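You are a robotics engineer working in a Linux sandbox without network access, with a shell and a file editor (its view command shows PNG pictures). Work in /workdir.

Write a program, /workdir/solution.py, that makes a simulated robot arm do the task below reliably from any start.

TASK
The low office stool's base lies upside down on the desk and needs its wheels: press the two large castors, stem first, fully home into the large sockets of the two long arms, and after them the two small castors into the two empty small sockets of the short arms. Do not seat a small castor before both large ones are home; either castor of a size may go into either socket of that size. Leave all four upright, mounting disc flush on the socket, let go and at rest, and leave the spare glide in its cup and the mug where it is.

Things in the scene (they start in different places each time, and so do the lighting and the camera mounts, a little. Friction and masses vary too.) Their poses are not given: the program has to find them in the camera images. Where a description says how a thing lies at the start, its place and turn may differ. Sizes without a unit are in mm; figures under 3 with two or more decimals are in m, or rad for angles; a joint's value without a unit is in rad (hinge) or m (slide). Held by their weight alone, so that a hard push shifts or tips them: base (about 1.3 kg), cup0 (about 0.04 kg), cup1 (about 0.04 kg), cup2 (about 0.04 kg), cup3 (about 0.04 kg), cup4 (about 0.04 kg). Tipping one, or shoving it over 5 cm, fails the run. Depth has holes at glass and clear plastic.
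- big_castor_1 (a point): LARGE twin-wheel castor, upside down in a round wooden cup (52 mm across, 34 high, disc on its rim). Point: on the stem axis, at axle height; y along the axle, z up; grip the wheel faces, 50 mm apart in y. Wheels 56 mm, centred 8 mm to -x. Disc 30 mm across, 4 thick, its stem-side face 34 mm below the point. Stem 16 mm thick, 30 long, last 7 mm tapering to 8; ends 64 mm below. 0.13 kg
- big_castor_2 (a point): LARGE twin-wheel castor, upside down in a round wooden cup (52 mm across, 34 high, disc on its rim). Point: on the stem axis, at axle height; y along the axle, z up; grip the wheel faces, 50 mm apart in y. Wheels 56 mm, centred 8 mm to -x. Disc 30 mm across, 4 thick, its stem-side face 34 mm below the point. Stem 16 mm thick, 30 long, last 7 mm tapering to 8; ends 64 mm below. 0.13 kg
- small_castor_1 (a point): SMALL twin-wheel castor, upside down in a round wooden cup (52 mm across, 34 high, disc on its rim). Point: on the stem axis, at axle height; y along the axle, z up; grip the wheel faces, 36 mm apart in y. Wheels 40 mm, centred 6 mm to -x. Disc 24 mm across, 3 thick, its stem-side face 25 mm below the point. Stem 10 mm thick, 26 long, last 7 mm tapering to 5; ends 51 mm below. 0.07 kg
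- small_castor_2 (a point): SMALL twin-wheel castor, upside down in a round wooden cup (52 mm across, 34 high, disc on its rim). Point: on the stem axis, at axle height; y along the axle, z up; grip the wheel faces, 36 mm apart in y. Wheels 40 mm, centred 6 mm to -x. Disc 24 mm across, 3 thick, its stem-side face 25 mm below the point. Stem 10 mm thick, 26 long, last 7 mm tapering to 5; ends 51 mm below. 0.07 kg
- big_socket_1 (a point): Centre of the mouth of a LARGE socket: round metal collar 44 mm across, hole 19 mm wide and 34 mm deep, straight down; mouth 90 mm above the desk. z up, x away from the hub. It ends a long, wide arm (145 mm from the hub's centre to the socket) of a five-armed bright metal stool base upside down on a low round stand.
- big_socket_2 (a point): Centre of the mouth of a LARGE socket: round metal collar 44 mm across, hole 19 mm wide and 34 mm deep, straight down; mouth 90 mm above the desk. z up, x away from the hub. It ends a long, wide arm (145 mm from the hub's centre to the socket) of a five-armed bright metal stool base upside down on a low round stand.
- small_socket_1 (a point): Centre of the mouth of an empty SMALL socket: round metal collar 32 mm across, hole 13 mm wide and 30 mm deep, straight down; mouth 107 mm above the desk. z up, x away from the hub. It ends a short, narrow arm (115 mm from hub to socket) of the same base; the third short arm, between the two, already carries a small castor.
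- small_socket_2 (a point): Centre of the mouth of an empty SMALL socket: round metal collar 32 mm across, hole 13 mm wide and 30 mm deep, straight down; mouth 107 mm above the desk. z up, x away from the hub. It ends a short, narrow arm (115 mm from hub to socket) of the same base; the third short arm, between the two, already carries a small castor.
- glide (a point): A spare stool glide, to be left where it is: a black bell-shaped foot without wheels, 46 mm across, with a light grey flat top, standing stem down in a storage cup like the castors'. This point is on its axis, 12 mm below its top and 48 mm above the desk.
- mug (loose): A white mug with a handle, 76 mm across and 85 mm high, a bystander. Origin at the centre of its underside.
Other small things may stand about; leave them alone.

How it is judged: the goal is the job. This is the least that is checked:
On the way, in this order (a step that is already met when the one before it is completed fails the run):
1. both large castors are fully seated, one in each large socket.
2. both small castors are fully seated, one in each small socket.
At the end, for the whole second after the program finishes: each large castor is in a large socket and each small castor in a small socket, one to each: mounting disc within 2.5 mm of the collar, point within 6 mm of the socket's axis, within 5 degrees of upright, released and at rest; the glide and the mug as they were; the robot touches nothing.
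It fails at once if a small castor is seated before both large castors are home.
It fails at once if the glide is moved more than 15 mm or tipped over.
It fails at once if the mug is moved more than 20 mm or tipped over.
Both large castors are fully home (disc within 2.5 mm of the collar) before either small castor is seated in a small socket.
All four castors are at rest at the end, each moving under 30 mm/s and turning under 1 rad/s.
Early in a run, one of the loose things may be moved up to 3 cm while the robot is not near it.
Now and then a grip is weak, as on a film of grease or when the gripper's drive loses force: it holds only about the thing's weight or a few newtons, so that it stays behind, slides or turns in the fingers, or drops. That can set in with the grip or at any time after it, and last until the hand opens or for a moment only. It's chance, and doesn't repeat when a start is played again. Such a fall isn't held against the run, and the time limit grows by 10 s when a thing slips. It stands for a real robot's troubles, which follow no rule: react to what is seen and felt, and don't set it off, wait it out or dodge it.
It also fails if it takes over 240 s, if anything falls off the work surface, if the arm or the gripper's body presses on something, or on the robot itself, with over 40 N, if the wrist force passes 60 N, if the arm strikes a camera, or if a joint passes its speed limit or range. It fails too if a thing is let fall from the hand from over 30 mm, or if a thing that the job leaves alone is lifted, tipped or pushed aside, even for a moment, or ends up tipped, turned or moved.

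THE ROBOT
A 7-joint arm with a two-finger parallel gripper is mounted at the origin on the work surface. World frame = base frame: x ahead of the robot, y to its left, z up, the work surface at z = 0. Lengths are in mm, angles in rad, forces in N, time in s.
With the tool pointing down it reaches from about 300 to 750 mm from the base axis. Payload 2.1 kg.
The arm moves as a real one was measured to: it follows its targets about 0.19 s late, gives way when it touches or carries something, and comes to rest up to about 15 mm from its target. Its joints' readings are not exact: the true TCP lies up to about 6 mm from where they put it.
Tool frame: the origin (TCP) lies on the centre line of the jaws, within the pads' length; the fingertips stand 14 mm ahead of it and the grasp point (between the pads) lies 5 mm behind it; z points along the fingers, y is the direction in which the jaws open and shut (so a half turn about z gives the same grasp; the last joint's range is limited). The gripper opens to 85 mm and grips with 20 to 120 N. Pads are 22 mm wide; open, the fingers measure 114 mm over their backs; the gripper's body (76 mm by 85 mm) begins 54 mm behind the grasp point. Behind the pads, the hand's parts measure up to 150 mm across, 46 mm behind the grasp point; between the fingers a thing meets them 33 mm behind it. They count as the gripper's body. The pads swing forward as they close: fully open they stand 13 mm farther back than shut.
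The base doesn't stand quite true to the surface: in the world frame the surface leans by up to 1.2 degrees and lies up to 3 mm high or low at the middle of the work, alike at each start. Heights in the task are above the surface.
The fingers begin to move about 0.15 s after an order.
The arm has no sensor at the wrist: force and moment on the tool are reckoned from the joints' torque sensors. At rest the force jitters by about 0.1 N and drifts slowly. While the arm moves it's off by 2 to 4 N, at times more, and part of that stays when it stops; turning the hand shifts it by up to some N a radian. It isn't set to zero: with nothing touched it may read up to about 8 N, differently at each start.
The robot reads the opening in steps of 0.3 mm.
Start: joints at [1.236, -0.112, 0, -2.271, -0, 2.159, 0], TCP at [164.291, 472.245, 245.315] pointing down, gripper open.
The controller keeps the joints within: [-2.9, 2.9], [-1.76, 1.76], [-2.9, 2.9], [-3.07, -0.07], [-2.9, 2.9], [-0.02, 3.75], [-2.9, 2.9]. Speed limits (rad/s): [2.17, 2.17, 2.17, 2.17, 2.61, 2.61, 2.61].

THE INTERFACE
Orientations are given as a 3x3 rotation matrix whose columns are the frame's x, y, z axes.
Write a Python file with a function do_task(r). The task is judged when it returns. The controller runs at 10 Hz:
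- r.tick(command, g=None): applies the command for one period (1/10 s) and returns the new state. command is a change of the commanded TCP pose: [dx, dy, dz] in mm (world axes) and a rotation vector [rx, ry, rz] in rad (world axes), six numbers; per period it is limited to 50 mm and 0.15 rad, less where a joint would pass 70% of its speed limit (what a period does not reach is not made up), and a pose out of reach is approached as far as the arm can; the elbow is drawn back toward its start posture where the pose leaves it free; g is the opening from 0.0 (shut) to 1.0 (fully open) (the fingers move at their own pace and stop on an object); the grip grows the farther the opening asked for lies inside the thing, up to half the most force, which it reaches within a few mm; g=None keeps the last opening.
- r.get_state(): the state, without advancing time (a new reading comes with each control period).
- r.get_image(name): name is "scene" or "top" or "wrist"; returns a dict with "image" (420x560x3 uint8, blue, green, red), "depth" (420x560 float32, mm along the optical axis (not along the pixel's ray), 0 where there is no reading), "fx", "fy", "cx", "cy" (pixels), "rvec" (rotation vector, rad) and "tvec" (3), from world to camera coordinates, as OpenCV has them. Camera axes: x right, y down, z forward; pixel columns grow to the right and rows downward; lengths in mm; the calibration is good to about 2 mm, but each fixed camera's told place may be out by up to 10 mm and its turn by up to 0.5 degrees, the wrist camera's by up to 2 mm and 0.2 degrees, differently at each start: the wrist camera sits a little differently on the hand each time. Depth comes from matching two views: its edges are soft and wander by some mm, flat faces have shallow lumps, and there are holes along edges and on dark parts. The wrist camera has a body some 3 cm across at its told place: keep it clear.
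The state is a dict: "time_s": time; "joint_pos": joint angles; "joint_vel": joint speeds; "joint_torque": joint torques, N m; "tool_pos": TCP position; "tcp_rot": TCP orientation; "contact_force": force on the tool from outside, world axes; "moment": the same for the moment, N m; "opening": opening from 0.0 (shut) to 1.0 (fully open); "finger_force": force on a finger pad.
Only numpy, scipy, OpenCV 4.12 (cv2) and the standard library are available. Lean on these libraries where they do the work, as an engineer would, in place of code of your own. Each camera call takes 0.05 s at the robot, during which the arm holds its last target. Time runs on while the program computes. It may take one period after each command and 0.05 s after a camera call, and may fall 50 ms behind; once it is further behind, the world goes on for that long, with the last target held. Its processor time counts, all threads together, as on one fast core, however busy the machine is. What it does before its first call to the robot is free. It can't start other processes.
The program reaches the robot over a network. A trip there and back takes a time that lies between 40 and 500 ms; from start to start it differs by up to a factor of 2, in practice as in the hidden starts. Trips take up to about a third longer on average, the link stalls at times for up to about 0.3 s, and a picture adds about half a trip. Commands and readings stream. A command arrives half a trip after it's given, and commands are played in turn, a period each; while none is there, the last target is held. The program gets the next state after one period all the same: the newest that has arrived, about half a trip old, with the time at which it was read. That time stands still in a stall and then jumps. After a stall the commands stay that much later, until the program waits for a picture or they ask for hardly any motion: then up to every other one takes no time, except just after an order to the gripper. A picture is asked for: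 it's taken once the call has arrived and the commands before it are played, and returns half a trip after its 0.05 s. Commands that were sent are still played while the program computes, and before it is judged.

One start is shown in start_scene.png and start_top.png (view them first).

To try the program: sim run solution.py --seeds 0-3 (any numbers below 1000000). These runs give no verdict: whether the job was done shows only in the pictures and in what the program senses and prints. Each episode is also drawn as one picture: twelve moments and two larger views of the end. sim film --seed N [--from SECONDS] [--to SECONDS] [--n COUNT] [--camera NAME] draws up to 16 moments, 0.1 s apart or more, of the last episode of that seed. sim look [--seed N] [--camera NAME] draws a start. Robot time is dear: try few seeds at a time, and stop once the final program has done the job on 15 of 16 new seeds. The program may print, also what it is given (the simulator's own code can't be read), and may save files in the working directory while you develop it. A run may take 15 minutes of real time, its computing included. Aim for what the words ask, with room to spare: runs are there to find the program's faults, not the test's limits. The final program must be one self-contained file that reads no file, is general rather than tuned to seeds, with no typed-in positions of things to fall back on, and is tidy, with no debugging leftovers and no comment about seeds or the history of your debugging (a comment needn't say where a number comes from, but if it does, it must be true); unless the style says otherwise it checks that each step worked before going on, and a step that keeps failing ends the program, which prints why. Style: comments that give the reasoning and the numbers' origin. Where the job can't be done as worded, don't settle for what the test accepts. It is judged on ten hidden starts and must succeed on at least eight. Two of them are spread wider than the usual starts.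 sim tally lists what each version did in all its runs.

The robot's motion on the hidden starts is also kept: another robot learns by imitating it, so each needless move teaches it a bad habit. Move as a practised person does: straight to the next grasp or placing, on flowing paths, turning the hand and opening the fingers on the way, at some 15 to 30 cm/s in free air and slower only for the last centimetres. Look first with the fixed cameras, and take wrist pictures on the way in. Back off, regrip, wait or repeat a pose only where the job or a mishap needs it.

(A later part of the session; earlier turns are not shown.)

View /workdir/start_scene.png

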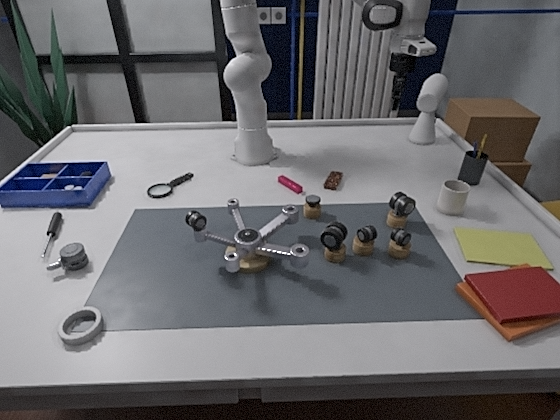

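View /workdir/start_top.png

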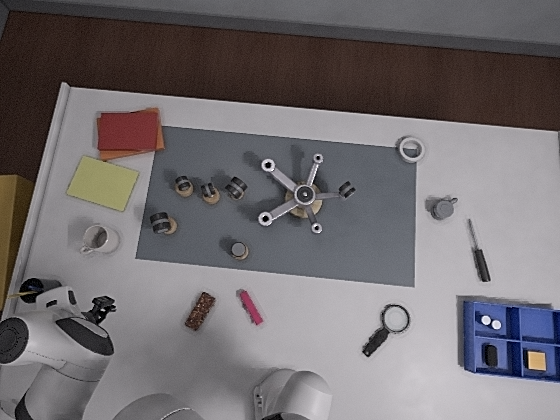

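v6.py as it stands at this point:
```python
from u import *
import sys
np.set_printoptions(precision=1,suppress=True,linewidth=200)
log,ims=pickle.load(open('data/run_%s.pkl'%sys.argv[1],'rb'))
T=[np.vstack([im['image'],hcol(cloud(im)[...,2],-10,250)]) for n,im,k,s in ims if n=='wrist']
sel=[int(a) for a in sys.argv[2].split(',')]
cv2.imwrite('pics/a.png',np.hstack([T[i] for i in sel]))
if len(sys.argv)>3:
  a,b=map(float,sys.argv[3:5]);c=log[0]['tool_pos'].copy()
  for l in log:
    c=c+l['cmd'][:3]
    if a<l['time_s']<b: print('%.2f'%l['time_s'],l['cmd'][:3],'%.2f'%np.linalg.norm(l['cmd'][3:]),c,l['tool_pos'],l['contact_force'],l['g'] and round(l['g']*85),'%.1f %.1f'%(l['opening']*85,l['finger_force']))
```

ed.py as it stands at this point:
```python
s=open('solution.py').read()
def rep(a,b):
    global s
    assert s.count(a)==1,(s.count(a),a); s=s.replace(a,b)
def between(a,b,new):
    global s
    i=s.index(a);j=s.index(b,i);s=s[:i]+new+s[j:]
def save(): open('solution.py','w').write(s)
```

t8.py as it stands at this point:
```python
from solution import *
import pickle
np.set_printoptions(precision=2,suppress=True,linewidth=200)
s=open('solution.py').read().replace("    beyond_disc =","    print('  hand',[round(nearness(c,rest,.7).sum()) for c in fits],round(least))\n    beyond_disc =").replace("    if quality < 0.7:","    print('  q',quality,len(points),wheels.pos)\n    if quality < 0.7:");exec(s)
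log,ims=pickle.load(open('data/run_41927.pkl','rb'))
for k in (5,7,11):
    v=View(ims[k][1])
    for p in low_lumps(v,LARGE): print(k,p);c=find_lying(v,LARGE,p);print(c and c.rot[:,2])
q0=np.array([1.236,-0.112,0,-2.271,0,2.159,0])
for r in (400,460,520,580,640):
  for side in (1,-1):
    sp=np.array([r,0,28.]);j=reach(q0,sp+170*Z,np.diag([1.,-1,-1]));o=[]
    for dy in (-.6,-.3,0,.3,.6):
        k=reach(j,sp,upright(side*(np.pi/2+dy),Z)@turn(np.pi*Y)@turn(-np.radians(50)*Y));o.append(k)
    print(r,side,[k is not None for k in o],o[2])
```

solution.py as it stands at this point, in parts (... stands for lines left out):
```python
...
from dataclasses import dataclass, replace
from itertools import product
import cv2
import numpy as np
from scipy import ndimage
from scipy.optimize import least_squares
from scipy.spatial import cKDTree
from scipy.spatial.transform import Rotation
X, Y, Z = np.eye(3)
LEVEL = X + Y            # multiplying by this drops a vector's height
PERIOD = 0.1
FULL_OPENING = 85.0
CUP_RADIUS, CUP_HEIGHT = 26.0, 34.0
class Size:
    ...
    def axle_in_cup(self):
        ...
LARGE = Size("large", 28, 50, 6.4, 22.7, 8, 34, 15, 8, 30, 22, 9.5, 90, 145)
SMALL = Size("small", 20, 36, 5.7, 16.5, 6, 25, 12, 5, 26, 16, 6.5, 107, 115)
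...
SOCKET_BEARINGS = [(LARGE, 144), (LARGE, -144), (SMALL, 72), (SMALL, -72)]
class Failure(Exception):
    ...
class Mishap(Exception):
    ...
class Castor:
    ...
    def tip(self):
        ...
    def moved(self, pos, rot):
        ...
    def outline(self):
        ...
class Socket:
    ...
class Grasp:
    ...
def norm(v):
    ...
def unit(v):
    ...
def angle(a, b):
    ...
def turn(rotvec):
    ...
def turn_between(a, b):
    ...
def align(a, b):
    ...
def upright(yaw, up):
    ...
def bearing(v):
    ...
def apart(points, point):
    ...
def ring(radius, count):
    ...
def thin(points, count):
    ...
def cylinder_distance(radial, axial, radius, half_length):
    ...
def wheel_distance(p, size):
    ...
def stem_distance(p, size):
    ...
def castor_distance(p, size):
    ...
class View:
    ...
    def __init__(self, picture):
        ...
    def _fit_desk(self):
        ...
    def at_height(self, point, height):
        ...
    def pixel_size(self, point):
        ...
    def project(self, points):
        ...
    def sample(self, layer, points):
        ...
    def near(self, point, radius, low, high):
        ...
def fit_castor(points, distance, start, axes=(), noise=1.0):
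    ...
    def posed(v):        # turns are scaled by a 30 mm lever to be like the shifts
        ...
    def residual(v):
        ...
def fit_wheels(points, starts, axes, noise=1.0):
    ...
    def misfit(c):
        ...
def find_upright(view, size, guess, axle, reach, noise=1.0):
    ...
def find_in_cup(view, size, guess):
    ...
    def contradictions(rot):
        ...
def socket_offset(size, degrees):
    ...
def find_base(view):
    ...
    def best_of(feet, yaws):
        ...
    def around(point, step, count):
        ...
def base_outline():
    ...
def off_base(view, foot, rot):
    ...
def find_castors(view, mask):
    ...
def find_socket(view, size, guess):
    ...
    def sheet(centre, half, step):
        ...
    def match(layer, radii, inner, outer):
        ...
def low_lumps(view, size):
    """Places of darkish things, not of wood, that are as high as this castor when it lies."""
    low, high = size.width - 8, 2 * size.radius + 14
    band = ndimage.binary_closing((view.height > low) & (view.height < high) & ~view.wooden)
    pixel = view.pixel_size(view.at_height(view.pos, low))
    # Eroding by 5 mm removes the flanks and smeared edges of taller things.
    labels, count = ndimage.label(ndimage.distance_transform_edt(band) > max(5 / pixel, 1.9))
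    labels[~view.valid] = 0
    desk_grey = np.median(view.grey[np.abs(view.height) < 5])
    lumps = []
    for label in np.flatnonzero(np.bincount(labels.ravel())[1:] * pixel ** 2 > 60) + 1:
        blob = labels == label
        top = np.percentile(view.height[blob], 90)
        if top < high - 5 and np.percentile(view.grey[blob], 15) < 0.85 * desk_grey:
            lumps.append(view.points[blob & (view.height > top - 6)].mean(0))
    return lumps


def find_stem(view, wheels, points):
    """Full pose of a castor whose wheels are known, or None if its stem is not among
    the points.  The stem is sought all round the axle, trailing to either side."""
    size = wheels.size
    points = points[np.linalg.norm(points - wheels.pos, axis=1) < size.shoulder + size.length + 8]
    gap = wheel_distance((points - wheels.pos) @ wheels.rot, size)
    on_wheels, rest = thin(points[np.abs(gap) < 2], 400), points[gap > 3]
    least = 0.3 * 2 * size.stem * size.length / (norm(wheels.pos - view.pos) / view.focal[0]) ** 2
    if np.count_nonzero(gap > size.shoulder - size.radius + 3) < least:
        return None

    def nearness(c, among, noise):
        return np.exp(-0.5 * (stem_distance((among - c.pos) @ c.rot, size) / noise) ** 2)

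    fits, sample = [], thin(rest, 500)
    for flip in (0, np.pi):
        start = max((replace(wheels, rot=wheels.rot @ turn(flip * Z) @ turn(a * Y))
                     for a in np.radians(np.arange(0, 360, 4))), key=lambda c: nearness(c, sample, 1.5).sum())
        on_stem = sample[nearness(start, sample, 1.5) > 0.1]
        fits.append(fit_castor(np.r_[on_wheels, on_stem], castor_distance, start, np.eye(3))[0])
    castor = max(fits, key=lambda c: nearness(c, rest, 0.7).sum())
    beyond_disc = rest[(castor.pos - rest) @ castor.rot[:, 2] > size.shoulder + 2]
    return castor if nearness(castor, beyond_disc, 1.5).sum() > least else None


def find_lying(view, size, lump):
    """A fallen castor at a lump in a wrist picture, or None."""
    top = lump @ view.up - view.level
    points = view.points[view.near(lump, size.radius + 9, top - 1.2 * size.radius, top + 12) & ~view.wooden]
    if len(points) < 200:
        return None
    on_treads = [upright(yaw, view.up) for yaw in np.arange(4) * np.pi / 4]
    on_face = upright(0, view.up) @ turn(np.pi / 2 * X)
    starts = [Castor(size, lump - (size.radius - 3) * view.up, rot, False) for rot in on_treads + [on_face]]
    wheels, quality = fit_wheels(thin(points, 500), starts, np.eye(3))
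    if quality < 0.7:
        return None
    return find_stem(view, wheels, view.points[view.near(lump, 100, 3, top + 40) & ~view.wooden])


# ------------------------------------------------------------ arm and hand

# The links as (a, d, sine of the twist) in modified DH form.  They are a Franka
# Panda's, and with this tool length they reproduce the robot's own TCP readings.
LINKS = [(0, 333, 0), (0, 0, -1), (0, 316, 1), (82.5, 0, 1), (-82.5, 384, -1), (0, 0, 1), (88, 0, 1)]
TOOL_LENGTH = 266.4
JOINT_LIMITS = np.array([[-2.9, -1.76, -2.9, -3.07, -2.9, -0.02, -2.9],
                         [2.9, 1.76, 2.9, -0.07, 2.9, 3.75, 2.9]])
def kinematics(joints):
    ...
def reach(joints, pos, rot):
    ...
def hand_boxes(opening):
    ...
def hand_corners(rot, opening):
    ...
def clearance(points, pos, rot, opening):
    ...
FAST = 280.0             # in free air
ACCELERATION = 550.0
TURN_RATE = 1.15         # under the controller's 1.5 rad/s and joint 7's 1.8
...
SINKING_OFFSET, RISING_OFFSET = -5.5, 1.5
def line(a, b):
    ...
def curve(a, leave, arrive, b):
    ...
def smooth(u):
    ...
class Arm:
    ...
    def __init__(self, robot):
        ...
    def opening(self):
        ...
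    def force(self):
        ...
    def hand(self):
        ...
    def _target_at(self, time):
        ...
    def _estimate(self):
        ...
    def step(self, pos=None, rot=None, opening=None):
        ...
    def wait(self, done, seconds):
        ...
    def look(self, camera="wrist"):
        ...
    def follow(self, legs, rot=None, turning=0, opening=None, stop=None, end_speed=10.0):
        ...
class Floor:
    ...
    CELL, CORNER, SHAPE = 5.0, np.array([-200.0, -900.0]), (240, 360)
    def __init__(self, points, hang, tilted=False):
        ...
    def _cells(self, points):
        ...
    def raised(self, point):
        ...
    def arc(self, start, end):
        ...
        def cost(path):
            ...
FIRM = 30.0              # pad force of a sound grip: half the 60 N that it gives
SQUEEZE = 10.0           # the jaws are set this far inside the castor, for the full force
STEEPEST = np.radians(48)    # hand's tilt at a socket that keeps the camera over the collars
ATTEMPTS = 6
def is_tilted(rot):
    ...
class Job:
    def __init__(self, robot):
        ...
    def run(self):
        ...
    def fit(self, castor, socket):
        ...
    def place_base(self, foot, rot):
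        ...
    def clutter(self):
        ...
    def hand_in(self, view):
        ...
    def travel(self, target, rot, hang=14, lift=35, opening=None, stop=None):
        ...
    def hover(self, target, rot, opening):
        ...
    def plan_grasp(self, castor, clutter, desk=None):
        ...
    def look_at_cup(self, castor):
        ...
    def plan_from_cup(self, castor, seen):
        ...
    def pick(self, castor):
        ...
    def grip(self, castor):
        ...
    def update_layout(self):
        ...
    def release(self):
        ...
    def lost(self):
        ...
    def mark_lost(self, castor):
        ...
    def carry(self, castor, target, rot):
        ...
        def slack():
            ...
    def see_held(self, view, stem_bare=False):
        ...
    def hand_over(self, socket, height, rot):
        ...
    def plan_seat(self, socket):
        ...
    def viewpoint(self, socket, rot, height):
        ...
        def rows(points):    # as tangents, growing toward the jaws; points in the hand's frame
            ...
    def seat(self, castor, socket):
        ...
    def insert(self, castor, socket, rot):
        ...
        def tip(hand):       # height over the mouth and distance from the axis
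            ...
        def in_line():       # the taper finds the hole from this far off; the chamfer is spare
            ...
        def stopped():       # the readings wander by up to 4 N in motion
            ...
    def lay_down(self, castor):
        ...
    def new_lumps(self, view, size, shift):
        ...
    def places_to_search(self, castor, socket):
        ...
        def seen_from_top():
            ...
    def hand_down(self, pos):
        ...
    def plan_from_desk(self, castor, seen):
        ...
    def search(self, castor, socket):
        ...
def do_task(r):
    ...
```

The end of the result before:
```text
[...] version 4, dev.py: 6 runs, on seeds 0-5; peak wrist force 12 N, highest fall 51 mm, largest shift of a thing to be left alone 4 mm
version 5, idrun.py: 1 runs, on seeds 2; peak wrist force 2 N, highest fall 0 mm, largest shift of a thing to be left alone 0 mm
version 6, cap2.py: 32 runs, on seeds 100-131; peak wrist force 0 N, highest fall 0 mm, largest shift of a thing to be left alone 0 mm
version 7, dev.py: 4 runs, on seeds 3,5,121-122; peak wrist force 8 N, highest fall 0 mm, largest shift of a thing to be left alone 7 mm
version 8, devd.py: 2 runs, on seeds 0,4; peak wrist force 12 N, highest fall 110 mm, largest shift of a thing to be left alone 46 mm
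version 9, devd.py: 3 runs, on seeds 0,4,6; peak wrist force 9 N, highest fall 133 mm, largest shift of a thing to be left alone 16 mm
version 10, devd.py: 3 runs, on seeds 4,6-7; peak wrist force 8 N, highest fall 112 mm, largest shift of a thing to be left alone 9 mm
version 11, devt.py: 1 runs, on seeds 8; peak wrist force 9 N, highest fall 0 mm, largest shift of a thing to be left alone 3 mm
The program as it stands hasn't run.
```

```bash
cd /workdir && sed -n 1000,1300p solution.py
```

```text
            if quality > 0.95:
                other.pos, other.rot = seen.pos, seen.rot

    def release(self):
        arm = self.arm
        arm.step(opening=self.grasp.opening)
        if not arm.wait(lambda: arm.opening > self.grasp.across + 2, 3.0):
            raise Failure("the gripper does not open")
        arm.free, arm.point = True, np.zeros(3)

    # ---- carrying and seating

    def lost(self):
        return self.arm.opening < self.grasp.across - SQUEEZE / 2

    def mark_lost(self, castor):
        pos = self.held.moved(*self.arm.hand).pos
        castor.in_cup = castor.in_cup and apart(pos, castor.pos) < 20
        if not castor.in_cup:
            castor.pos = pos
        raise Mishap("the castor slipped out of the fingers")

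    def carry(self, castor, target, rot):
        """Lift the castor and take it to a place, watching the grip.  A grip that goes
        slack before the castor has left its place is given up and taken afresh."""
        arm, start, lift = self.arm, self.arm.pos, castor.size.length + 8
        hang = max(-(self.held.outline() @ r.T)[:, 2].min() for r in (arm.rot, rot))

        def slack():
            at_start = norm(start - self.grasp.pos) < 1 and norm(arm.pos - start) < lift + 8
            return at_start and arm.state["finger_force"] < FIRM

        for _ in range(3):
            if self.travel(target, rot, hang, lift, stop=lambda: self.lost() or slack()):
                return
            if self.lost():
                self.mark_lost(castor)
            print("%5.1f s: the grip went slack" % arm.clock)
            arm.follow([(line(arm.pos, start), 80)], self.grasp.rot)
            arm.step()
            self.release()
            self.grip(castor)
        self.release()
        raise Mishap("the grip keeps going slack")

    def see_held(self, view, stem_bare=False):
        """Measure the castor in the jaws; returns how far it is from where it was
        thought to be, or None if it is not there."""
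        held, size = self.held, self.held.size
        pos, rot = self.hand_in(view)
        p = (view.points[view.solid & (view.height > size.mouth + 6)] - pos) @ rot
        p = p[(np.abs(p[:, 1] - held.pos[1]) < self.grasp.across / 2 - 3) & (p[:, 2] > -32)]
        wheels = thin(p[wheel_distance((p - held.pos) @ held.rot, size) < 15], 700)
        if len(wheels) < 500:
            return None
        seen, quality = fit_castor(wheels, wheel_distance, held)
        if quality < 0.6:
            return None
        # Only a bare stem that points toward the camera shows how the castor is turned.
        whole = find_stem(view, seen.moved(pos, rot), pos + p @ rot.T) if stem_bare else None
        self.held = whole.moved(-pos @ rot, rot.T) if whole else seen
        self.stem_seen = whole is not None
        return norm(seen.pos - held.pos)

    def hand_over(self, socket, height, rot):
        """TCP place that puts the stem's tip on the socket's axis at this height."""
        return socket.pos + height * socket.up - rot @ self.held.tip

    def plan_seat(self, socket):
        """Hand orientation that stands the castor upright over the socket with the least turning."""
        arm, clutter = self.arm, self.clutter()
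        stood = align(arm.rot @ self.held.rot[:, 2], socket.up) @ arm.rot
        for yaw in sorted(np.radians(np.arange(-165, 181, 15)), key=abs):
            rot = turn(yaw * socket.up) @ stood
            pos = self.hand_over(socket, -socket.size.length, rot)
            joints = reach(arm.state["joint_pos"], pos + 100 * Z, rot)
            if (joints is not None and abs(joints[6]) < 2.5 and reach(joints, pos, rot) is not None
                    and clearance(clutter, pos, rot, self.grasp.opening) > 8):
                return rot
        return None

    def viewpoint(self, socket, rot, height):
        """The nearest place with the tip this high from which the socket's collar
        shows between the picture's upper edge and the castor."""
        def rows(points):    # as tangents, growing toward the jaws; points in the hand's frame
            local = (points - self.mount[0]) @ self.mount[1]
            return local[:, 1] / local[:, 2]

        forward, edge = unit(np.cross(rot[:, 1], -Z)), -self.view.centre[1] / self.view.focal[1]
        for offset in sorted(range(-150, 200, 5), key=abs):
            pos = self.hand_over(socket, height, rot) + offset * forward
            collar = rows((socket.pos + ring(socket.size.collar + 4, 12) - pos) @ rot)
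            if 0.75 * edge < collar.min() and collar.max() < rows(self.held.outline()).min():
                return pos
        return self.hand_over(socket, height, rot)

    def seat(self, castor, socket):
        arm, size = self.arm, castor.size
        rot = self.plan_seat(socket) if angle(self.held.rot[:, 2], -Z) < STEEPEST + 0.06 else None
        if rot is None:
            self.lay_down(castor)
            raise Mishap("the castor could not be seated as it lay and was laid down afresh")
        arm.point, height, slid = self.held.tip, 2.8 * size.length, False
        for miss in range(3):
            self.carry(castor, self.viewpoint(socket, rot, height), rot)
            view = arm.look()
            moved = None if self.lost() else self.see_held(view, stem_bare=True)
            if moved is None:
                self.mark_lost(castor)
            # The grasp is known to about 3 mm.  Having slid further it may also have turned.
            slid |= moved > 5 and not self.stem_seen
            mouth = find_socket(view, size, socket.pos)
            if mouth is None:
                height += 70     # the base has been moved, so the castor hides the socket
                continue
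            self.place_base(self.base[0] + mouth - socket.pos, self.base[1])
            socket.up = view.up
            rot = align(rot @ self.held.rot[:, 2], socket.up) @ rot
            if self.insert(castor, socket, rot):
                self.seated.append(self.held.moved(*arm.hand))
                self.release()
                return
            print("%5.1f s: the stem did not go in" % arm.clock)
            arm.free = True
            if slid or miss:
                break
        # The wheels hide the stem, so the way to learn where it points is to lay it down.
        self.lay_down(castor)
        raise Mishap("the castor would not go in and was laid down to be taken afresh")

    def insert(self, castor, socket, rot):
        """Lower the stem into the socket; True once a picture shows the disc on the collar."""
        arm, size = self.arm, socket.size
        arm.point = self.held.tip

        def tip(hand):       # height over the mouth and distance from the axis
            offset = self.held.moved(*hand).tip - socket.pos
            return offset @ socket.up, norm(np.cross(offset, socket.up))

        def in_line():       # the taper finds the hole from this far off; the chamfer is spare
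            height, aside = tip(arm.hand)
            return self.lost() or height < 40 and aside < size.hole - size.stem / 2 - 1

        # A steady, straight descent lets the offset settle before the tip reaches the mouth.
        # With the hand tilted the offset is a new one and takes longer to learn.
        above, close = self.hand_over(socket, 48, rot), self.hand_over(socket, 5, rot)
        fall = (arm.pos[2] - above[2]) / 3
        arm.follow([(curve(arm.pos, 0.4 * (above - arm.pos) * LEVEL - fall * Z / 2, fall * Z, above), 120),
                    (line(above, close), 30 if is_tilted(rot) else 55)], rot, stop=self.lost, end_speed=40)
        arm.wait(in_line, 2.5)
        arm.free, rest = False, arm.force[2]

        def stopped():       # the readings wander by up to 4 N in motion
            return self.lost() or arm.force[2] - rest > 5

        # The arm gives about 2 mm per N, so aiming a few mm too deep presses with a few N:
        # enough to seat the castor and well short of tipping the base.
        for depth in (size.length + 3, size.length + 8):
            if not self.lost():
                arm.follow([(line(arm.pos, self.hand_over(socket, -depth, rot)), 40)], stop=stopped)
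                arm.wait(stopped, 0.3)
            view = arm.look()
            if self.lost() or self.see_held(view) is None:
                self.mark_lost(castor)
            height, aside = tip(self.hand_in(view))
            if height < 1.2 - size.length and aside < 7:
                return True
            if height > -8:
                break
        return False

    # ---- fallen castors

    def lay_down(self, castor):
        """Put the castor on a free patch of desk, its stem pointing across the arm's
        line: that is where the hand has the most room to lean toward it."""
        arm, held, clutter = self.arm, self.held, self.clutter()
        # The hand leans until the stem is 55 degrees from upright, which leaves the
        # wheels about 15 mm to roll down, toward the camera unless it points the other way.
        lean = max(np.radians(55) - angle(held.rot[:, 2], -Z), 0)
        leaning = align(arm.rot[:, 2], -Z) @ arm.rot @ turn((lean if held.rot[0, 2] < -0.1 else -lean) * Y)
        heading = bearing(-leaning @ held.rot[:, 2])
        spots = [r * np.array([np.cos(a), np.sin(a), 0])
                 for r in range(400, 641, 20) for a in np.arange(-0.8, 0.81, 0.04)]
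        room, options = cKDTree(clutter * LEVEL), []
        for spot, side in product(spots, (1, -1)):
            yaw = bearing(spot) + side * np.pi / 2
            # Room is wanted for the wheels, the stem and, behind them, the leaning hand.
            gaps = room.query(spot + np.outer([0, 45, -50], upright(yaw, Z)[:, 0]))[0]
            if gaps[:2].min() > 45:
                rot = turn((yaw - heading) * Z) @ leaning
                crowding = np.maximum([90, 60, 70] - gaps, 0).sum()
                options.append((apart(spot, arm.pos) + 60 * norm(turn_between(arm.rot, rot)) + 8 * crowding,
                                spot, yaw, rot))
        for _, spot, yaw, rot in sorted(options, key=lambda o: o[0]):
            pos = self.view.at_height(spot, -(held.outline() @ rot.T)[:, 2].min())
            again = (self.view.at_height(spot, held.size.radius),
                     upright(yaw, Z) @ turn(np.pi * Y) @ turn(-np.radians(50) * Y))
            joints = None
            if min(clearance(clutter, pos, rot, FULL_OPENING), clearance(clutter, *again, FULL_OPENING) - 10) > 15:
                joints = reach(arm.state["joint_pos"], pos, rot)
            if joints is not None and reach(joints, *again) is not None:
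                break
        else:
            raise Failure("there is no free place to lay a castor down")
        arm.point = np.zeros(3)
        self.carry(castor, pos + 60 * Z, rot)
        arm.follow([(line(arm.pos, pos + 20 * Z), 110)], end_speed=35)
        arm.free, rest = False, arm.force[2]
        # If the stem has turned, it touches the desk somewhat sooner or later than planned.
        arm.follow([(line(arm.pos, pos - (10 if lean else 2) * Z), 35)], stop=lambda: arm.force[2] - rest > 5)
        arm.wait(lambda: arm.force[2] - rest > 5, 0.4)
        self.release()
        castor.in_cup, castor.pos = False, held.moved(pos, rot).pos

    def new_lumps(self, view, size, shift):
        """Lumps that were not there, at that height, in the first top picture."""
        before = ndimage.maximum_filter(np.nan_to_num(self.survey.height), 5)
        lumps = [p for p in low_lumps(view, size) if 250 < norm(p[:2]) < 850]
        then = [self.survey.sample(before, (p - shift)[None])[0] - 3 for p in lumps]     # less the noise's peaks
        return [p for p, height in zip(lumps, then) if not abs(p @ view.up - view.level - height) < 8]

    def places_to_search(self, castor, socket):
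        """Where a lost castor may be: first as the top camera sees it, then where it
        was lost, then as the top camera sees it once the arm is out of the way."""
        def seen_from_top():
            lumps = [p + self.shift for p in self.new_lumps(self.arm.look("top"), castor.size, 0)]
            tall = self.clutter()
            tall = tall[tall[:, 2] > 45]             # their smeared edges make lumps too
            return sorted(lumps, key=lambda p: apart(p, castor.pos) + 400 * (apart(tall, p).min() < 18))[:3]

        if self.arm.pos[2] < 170:
            yield castor.pos
        else:
            self.arm.wait(lambda: False, 0.5)        # a bouncing castor needs a moment to settle
            yield from seen_from_top()[:1]
            yield castor.pos
        # The top camera looks outward over the arm, so drawing in and to one side clears its view.
        aside = np.array([260, -np.copysign(330, castor.pos[1]), 280])
        self.travel(aside, self.hand_down(aside))
        yield from seen_from_top()

    def hand_down(self, pos):
        """An orientation for looking straight down at a place, with little turning."""
        down = align(self.arm.rot[:, 2], -Z) @ self.arm.rot
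        for yaw in sorted(np.radians(np.arange(-150, 181, 30)), key=abs):
            if reach(self.arm.state["joint_pos"], pos, turn(yaw * Z) @ down) is not None:
                return turn(yaw * Z) @ down
        return down

    def plan_from_desk(self, castor, seen):
        castor.pos, castor.rot, view = seen.pos, seen.rot, self.view
        # Close by, this picture is truer than the first survey.
        fresh, old = thin(view.points[view.near(seen.pos, 220, 7, 160)], 5000), self.clutter()
        fresh = fresh[castor_distance((fresh - seen.pos) @ seen.rot, seen.size) > 9]
        old = old[(apart(old, seen.pos) > 80) | (old[:, 2] > 70)]
        self.grasp = self.plan_grasp(castor, np.r_[fresh, old], view)

    def search(self, castor, socket):
        """Find a lost castor and plan its grasp; True if it has dropped home by itself."""
        size = castor.size
        if self.shift is None:
            raise Failure("no castor stands where the top camera showed one")
        for place in self.places_to_search(castor, socket):
            for _ in range(2):
                # From 200 mm up, and a little past it, the fingers hide nothing around it.
                target = place * LEVEL * min(1, 720 / norm(place[:2])) + 200 * Z
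                rot = self.hand_down(target)
                self.hover(target + 30 * rot[:, 0], rot, FULL_OPENING)
                home, quality = find_upright(self.view, size, socket.pos, size.mouth + size.shoulder,
                                             size.trail + 12)
                if quality > 0.85 and (home.pos - socket.pos) @ socket.up < size.shoulder + 2:
                    self.seated.append(home)
                    return True
                seen = find_in_cup(self.view, size, self.cup)
                if seen:
                    self.plan_from_cup(castor, seen)
                    return False
                lumps = sorted(self.new_lumps(self.view, size, self.shift), key=lambda p: apart(p, place))
                for lump in lumps[:4]:
                    seen = find_lying(self.view, size, lump)
                    if seen:
                        self.plan_from_desk(castor, seen)
                        return False
                # A lump off to the side may be partly hidden: it gets one look from above.
                aside = [lump for lump in lumps if apart(lump, place) > 30]
                if not aside:
                    break
                place = aside[0]
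        raise Failure("a %s castor has fallen and cannot be found" % size.name)


def do_task(r):
    try:
        Job(r).run()
    except Failure as why:
        print("Stopped:", why)
```

```bash
cd /workdir && python t8.py; cat > t9.py <<'E'
from solution import *
q0=np.array([0,-0.112,0,-2.271,0,2.159,0]);D=kinematics(q0)[1]
print(D.round(2))
for z in (50,100,150,200,250,300,350):
    print(z,max(r for r in range(500,850,5) if reach(q0,np.array([r,0,z*1.]),D) is not None))
E
python t9.py; python v6.py 41927 3,4,5
```

View /workdir/pics/a.png

```text
5 [ 472.22 -117.27   64.75]
  q 0.61 3191 [ 475.15 -111.12   36.89]
None
7 [ 472.42 -116.38   64.72]
  q 0.598 3492 [ 474.7  -111.23   36.81]
None
11 [ 472.82 -117.97   63.67]
  q 0.48 2708 [ 471.71 -116.7    38.84]
None
400 1 [True, True, True, True, True] [-0.23  0.38 -0.16 -2.42  1.01  2.06  0.34]
400 -1 [True, True, True, True, True] [ 0.39  0.38 -0.   -2.43 -0.97  2.11 -0.37]
460 1 [True, True, True, True, True] [-0.24  0.48 -0.11 -2.25  1.01  2.03  0.43]
460 -1 [True, True, True, True, True] [ 0.38  0.47 -0.03 -2.25 -0.95  2.08 -0.46]
520 1 [True, True, True, True, True] [-0.24  0.58 -0.08 -2.06  0.99  2.    0.52]
520 -1 [True, True, True, True, True] [ 0.37  0.58 -0.05 -2.06 -0.93  2.05 -0.55]
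580 1 [True, True, True, True, True] [-0.24  0.7  -0.06 -1.84  0.96  1.96  0.62]
580 -1 [True, True, True, True, True] [ 0.36  0.69 -0.07 -1.85 -0.89  2.02 -0.66]
640 1 [True, True, True, True, True] [-0.25  0.83 -0.03 -1.59  0.93  1.92  0.73]
640 -1 [True, True, True, True, True] [ 0.34  0.83 -0.09 -1.6  -0.85  1.96 -0.76]
[[ 1.  0. -0.]
 [ 0. -1.  0.]
 [-0.  0. -1.]]
50 800
100 800
150 795
200 790
250 780
300 765
350 745
```

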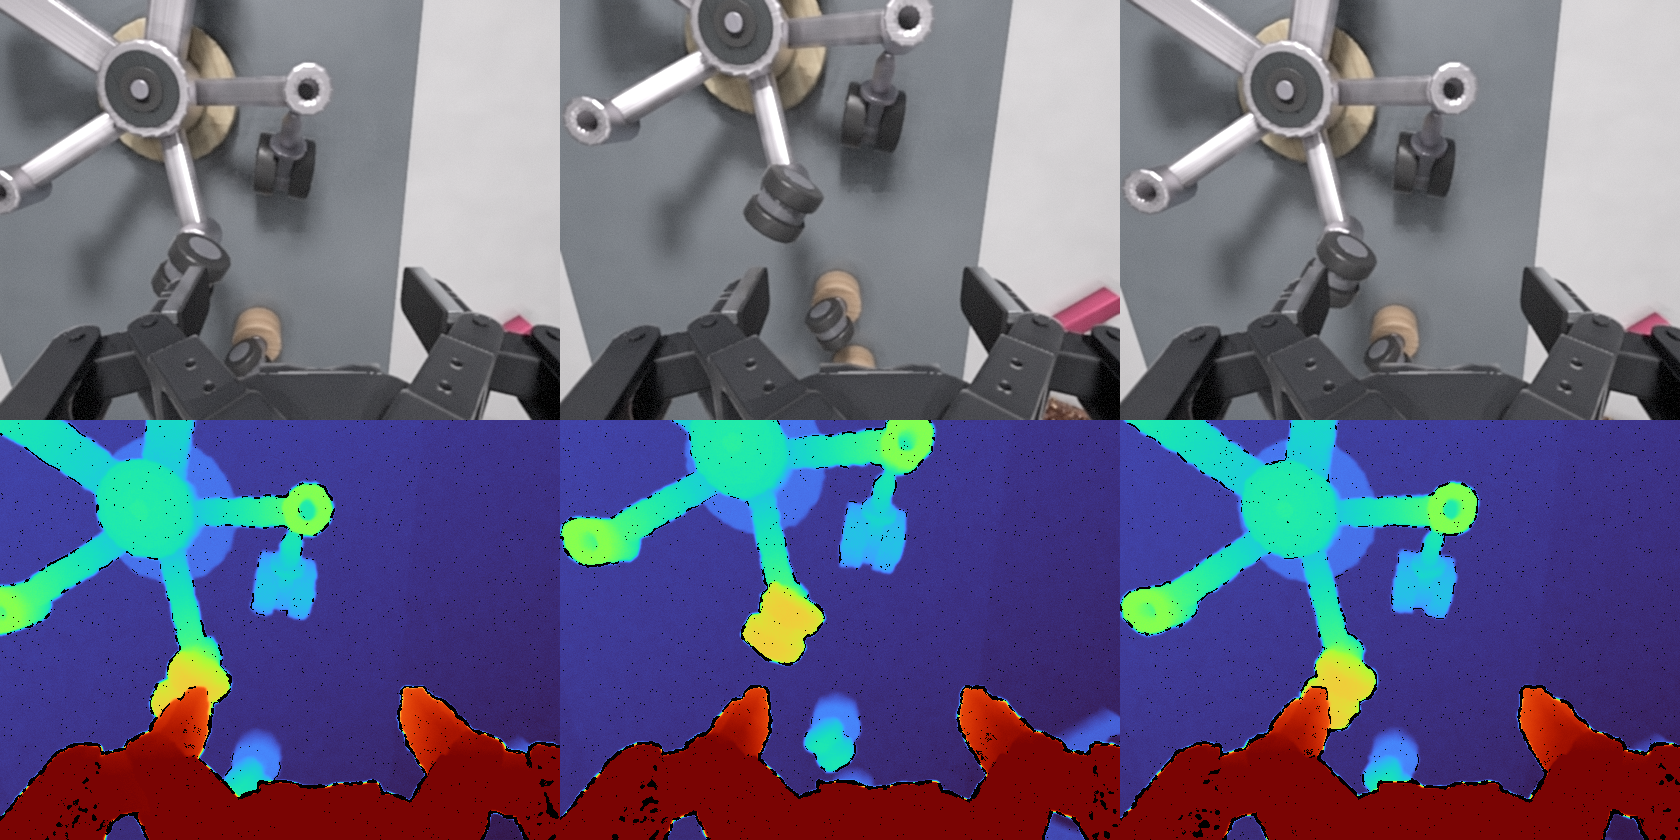

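```bash
cd /workdir && cp solution.py bak1.py && cat > e1.py <<'E'
from ed import *
rep('''    labels, count = ndimage.label(ndimage.distance_transform_edt(band) > max(5 / pixel, 1.9))
''','''    breadth = ndimage.distance_transform_edt(band)
    labels, _ = ndimage.label(breadth > max(5 / pixel, 1.9))
''')
rep('''        top = np.percentile(view.height[blob], 90)
        if top < high - 5''','''        blob &= breadth > 0.5 * breadth[blob].max()      # the wheels, without a raised stem
        top = np.percentile(view.height[blob], 90)
        if top < high - 5''')
between('''    points = view.points[view.near(lump, size.radius + 9''','''# ------------------------------------------------------------ arm''','''    points = view.points[view.near(lump, size.radius + 9, top - 1.2 * size.radius, top + 12) & ~view.wooden]
    if len(points) < 200:
        return None
    on_treads = [upright(yaw, view.up) for yaw in np.arange(4) * np.pi / 4]
    on_face = upright(0, view.up) @ turn(np.pi / 2 * X)
    starts = [Castor(size, lump - (size.radius - 3) * view.up, rot, False) for rot in on_treads + [on_face]]
    wheels, quality = fit_wheels(thin(points, 500), starts, np.eye(3))
    if quality < 0.7:
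        return None
    return find_stem(view, wheels, view.points[view.near(lump, 100, 3, top + 70) & ~view.wooden])


''')
save()
E
python e1.py; python t8.py | head -12
```

```text
5 [ 472.83 -114.05   65.12]
  q 0.568 3330 [ 474.95 -111.39   36.92]
None
7 [ 473.27 -112.13   64.89]
  q 0.494 3692 [ 478.14 -113.17   35.46]
None
11 [ 473.66 -115.51   63.71]
  q 0.614 2781 [ 473.82 -109.79   35.88]
None
400 1 [True, True, True, True, True] [-0.23  0.38 -0.16 -2.42  1.01  2.06  0.34]
400 -1 [True, True, True, True, True] [ 0.39  0.38 -0.   -2.43 -0.97  2.11 -0.37]
460 1 [True, True, True, True, True] [-0.24  0.48 -0.11 -2.25  1.01  2.03  0.43]
```

```bash
cd /workdir && cat > t10.py <<'E'
from solution import *
import pickle
log,ims=pickle.load(open('data/run_41927.pkl','rb'))
v=View(ims[5][1])
p=v.points[v.near(np.array([473,-112,0]),60,4,120)]
im=np.zeros((600,1500,3),np.uint8)
for q in p:
    c=(255,255,255)
    im[int(550-5*q[2])%600,int(300+5*(q[1]+112))]=c
    im[int(550-5*q[2])%600,int(900+5*(q[0]-473))]=c
for h in range(0,100,10): im[550-5*h,::10]=(0,0,255)
cv2.imwrite('pics/a.png',cv2.dilate(im,np.ones((2,2))))
print(v.pos)
E
python t10.py
```

View /workdir/pics/a.png

```text
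[ 486.92890864 -133.08716252  332.29234736]
```

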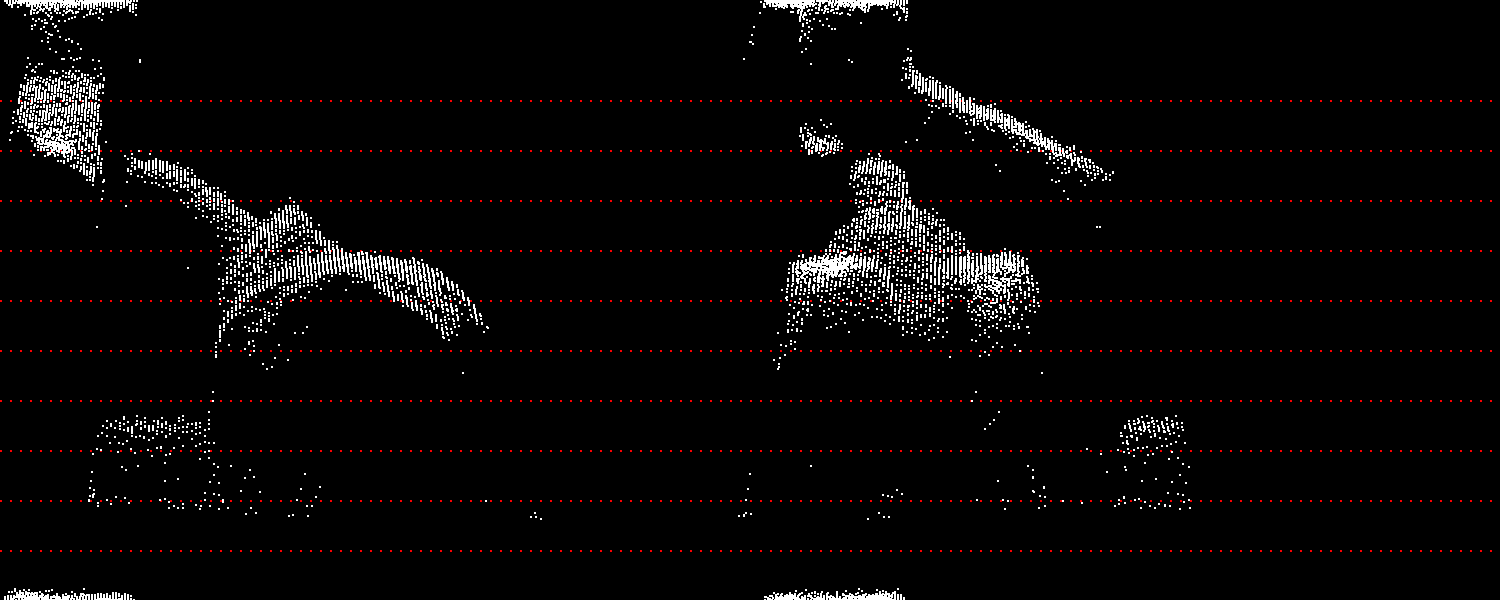

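```bash
cd /workdir && cat > e2.py <<'E'
from ed import *
rep('''        top = np.percentile(view.height[blob], 90)
        if top < high - 5 and np.percentile(view.grey[blob], 15) < 0.85 * desk_grey:
            lumps.append(view.points[blob & (view.height > top - 6)].mean(0))
''','''        if np.median(view.height[blob]) < high - 7 and np.percentile(view.grey[blob], 15) < 0.85 * desk_grey:
            lumps.append(np.median(view.points[blob], axis=0))
''')
rep('''top - 1.2 * size.radius, top + 12)''','''top - size.radius, top + 7)''')
rep('''    if quality < 0.7:
        return None
    return find_stem''','''    if quality < 0.65:       # the disc and part of the stem are among the points
        return None
    return find_stem''')
rep('''lump - (size.radius - 3) * view.up''','''lump - (size.radius - 2) * view.up''')
save()
E
python e2.py; cat > t8.py <<'E'
from solution import *
import pickle
np.set_printoptions(precision=2,suppress=True,linewidth=200)
s=open('solution.py').read().replace("    beyond_disc =","    print('     hand',[round(nearness(c,rest,.7).sum()) for c in fits],round(least))\n    beyond_disc =").replace("    if quality < 0.65:","    print('     q',quality,len(points),wheels.pos)\n    if quality < 0.65:");exec(s)
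for tag in (41927,78351,47775,32935):
  log,ims=pickle.load(open('data/run_%d.pkl'%tag,'rb'))
  for k,(n,im,_,st) in enumerate(ims):
    if n!='wrist' or st['opening']<.9 or k<3: continue
    v=View(im)
    for size in (LARGE,SMALL) if tag==78351 else (LARGE,):
      for p in low_lumps(v,size):
        if apart(p,st['tool_pos'])<90: print(tag,k,size.name,p);c=find_lying(v,size,p);print('     ->',c and c.rot[:,2])
E
python t8.py
```

```text
41927 5 large [ 473.76 -107.18   58.44]
     q 0.724 2843 [ 473.98 -100.73   30.22]
     hand [290, 801] 168
     -> [ 0.14  0.79 -0.59]
41927 6 large [ 473.59 -108.19   58.97]
     q 0.618 2819 [ 471.13 -107.84   35.11]
     -> None
41927 8 large [ 473.94 -107.54   58.7 ]
     q 0.642 2807 [ 476.17 -108.52   34.6 ]
     -> None
41927 10 large [ 473.24 -107.9    59.74]
     q 0.73 2904 [ 475.3  -100.45   30.25]
     hand [314, 767] 168
     -> [ 0.14  0.79 -0.59]
41927 11 large [ 474.97 -109.22   58.06]
     q 0.628 2448 [ 474.68 -109.04   35.46]
     -> None
41927 12 large [ 474.65 -109.49   58.93]
     q 0.702 2745 [ 473.81 -108.1    35.39]
     hand [45, 47] 170
     -> None
78351 8 large [631.9  -39.59  57.86]
     q 0.932 3215 [631.99 -37.46  31.52]
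     hand [433, 236] 169
     -> [0.13 0.98 0.14]
78351 8 small [631.62 -53.07  51.52]
     q 0.684 2010 [631.35 -42.71  37.78]
     hand [169, 173] 96
     -> [0.13 0.91 0.4 ]
78351 21 large [ 597.74 -205.14   68.56]
     q 0.532 1097 [ 606.42 -201.99   49.  ]
     -> None
78351 22 small [446.53  -4.88  39.8 ]
     q 0.942 1694 [446.85  -6.93  21.74]
     hand [179, 263] 98
     -> [-0.08 -0.99  0.11]
78351 23 small [443.52   3.02  39.77]
     q 0.942 1640 [444.47   0.61  21.95]
     hand [179, 275] 97
     -> [ 0.01 -0.99  0.11]
47775 5 large [611.6   28.82  57.42]
     q 0.94 3198 [611.54  31.08  31.12]
     hand [134, 223] 167
     -> [-0.7  -0.7   0.17]
32935 5 large [555.64  52.68  57.34]
     q 0.91 3242 [554.25  54.59  31.15]
     hand [158, 299] 162
     -> [-0.87 -0.07  0.49]
```

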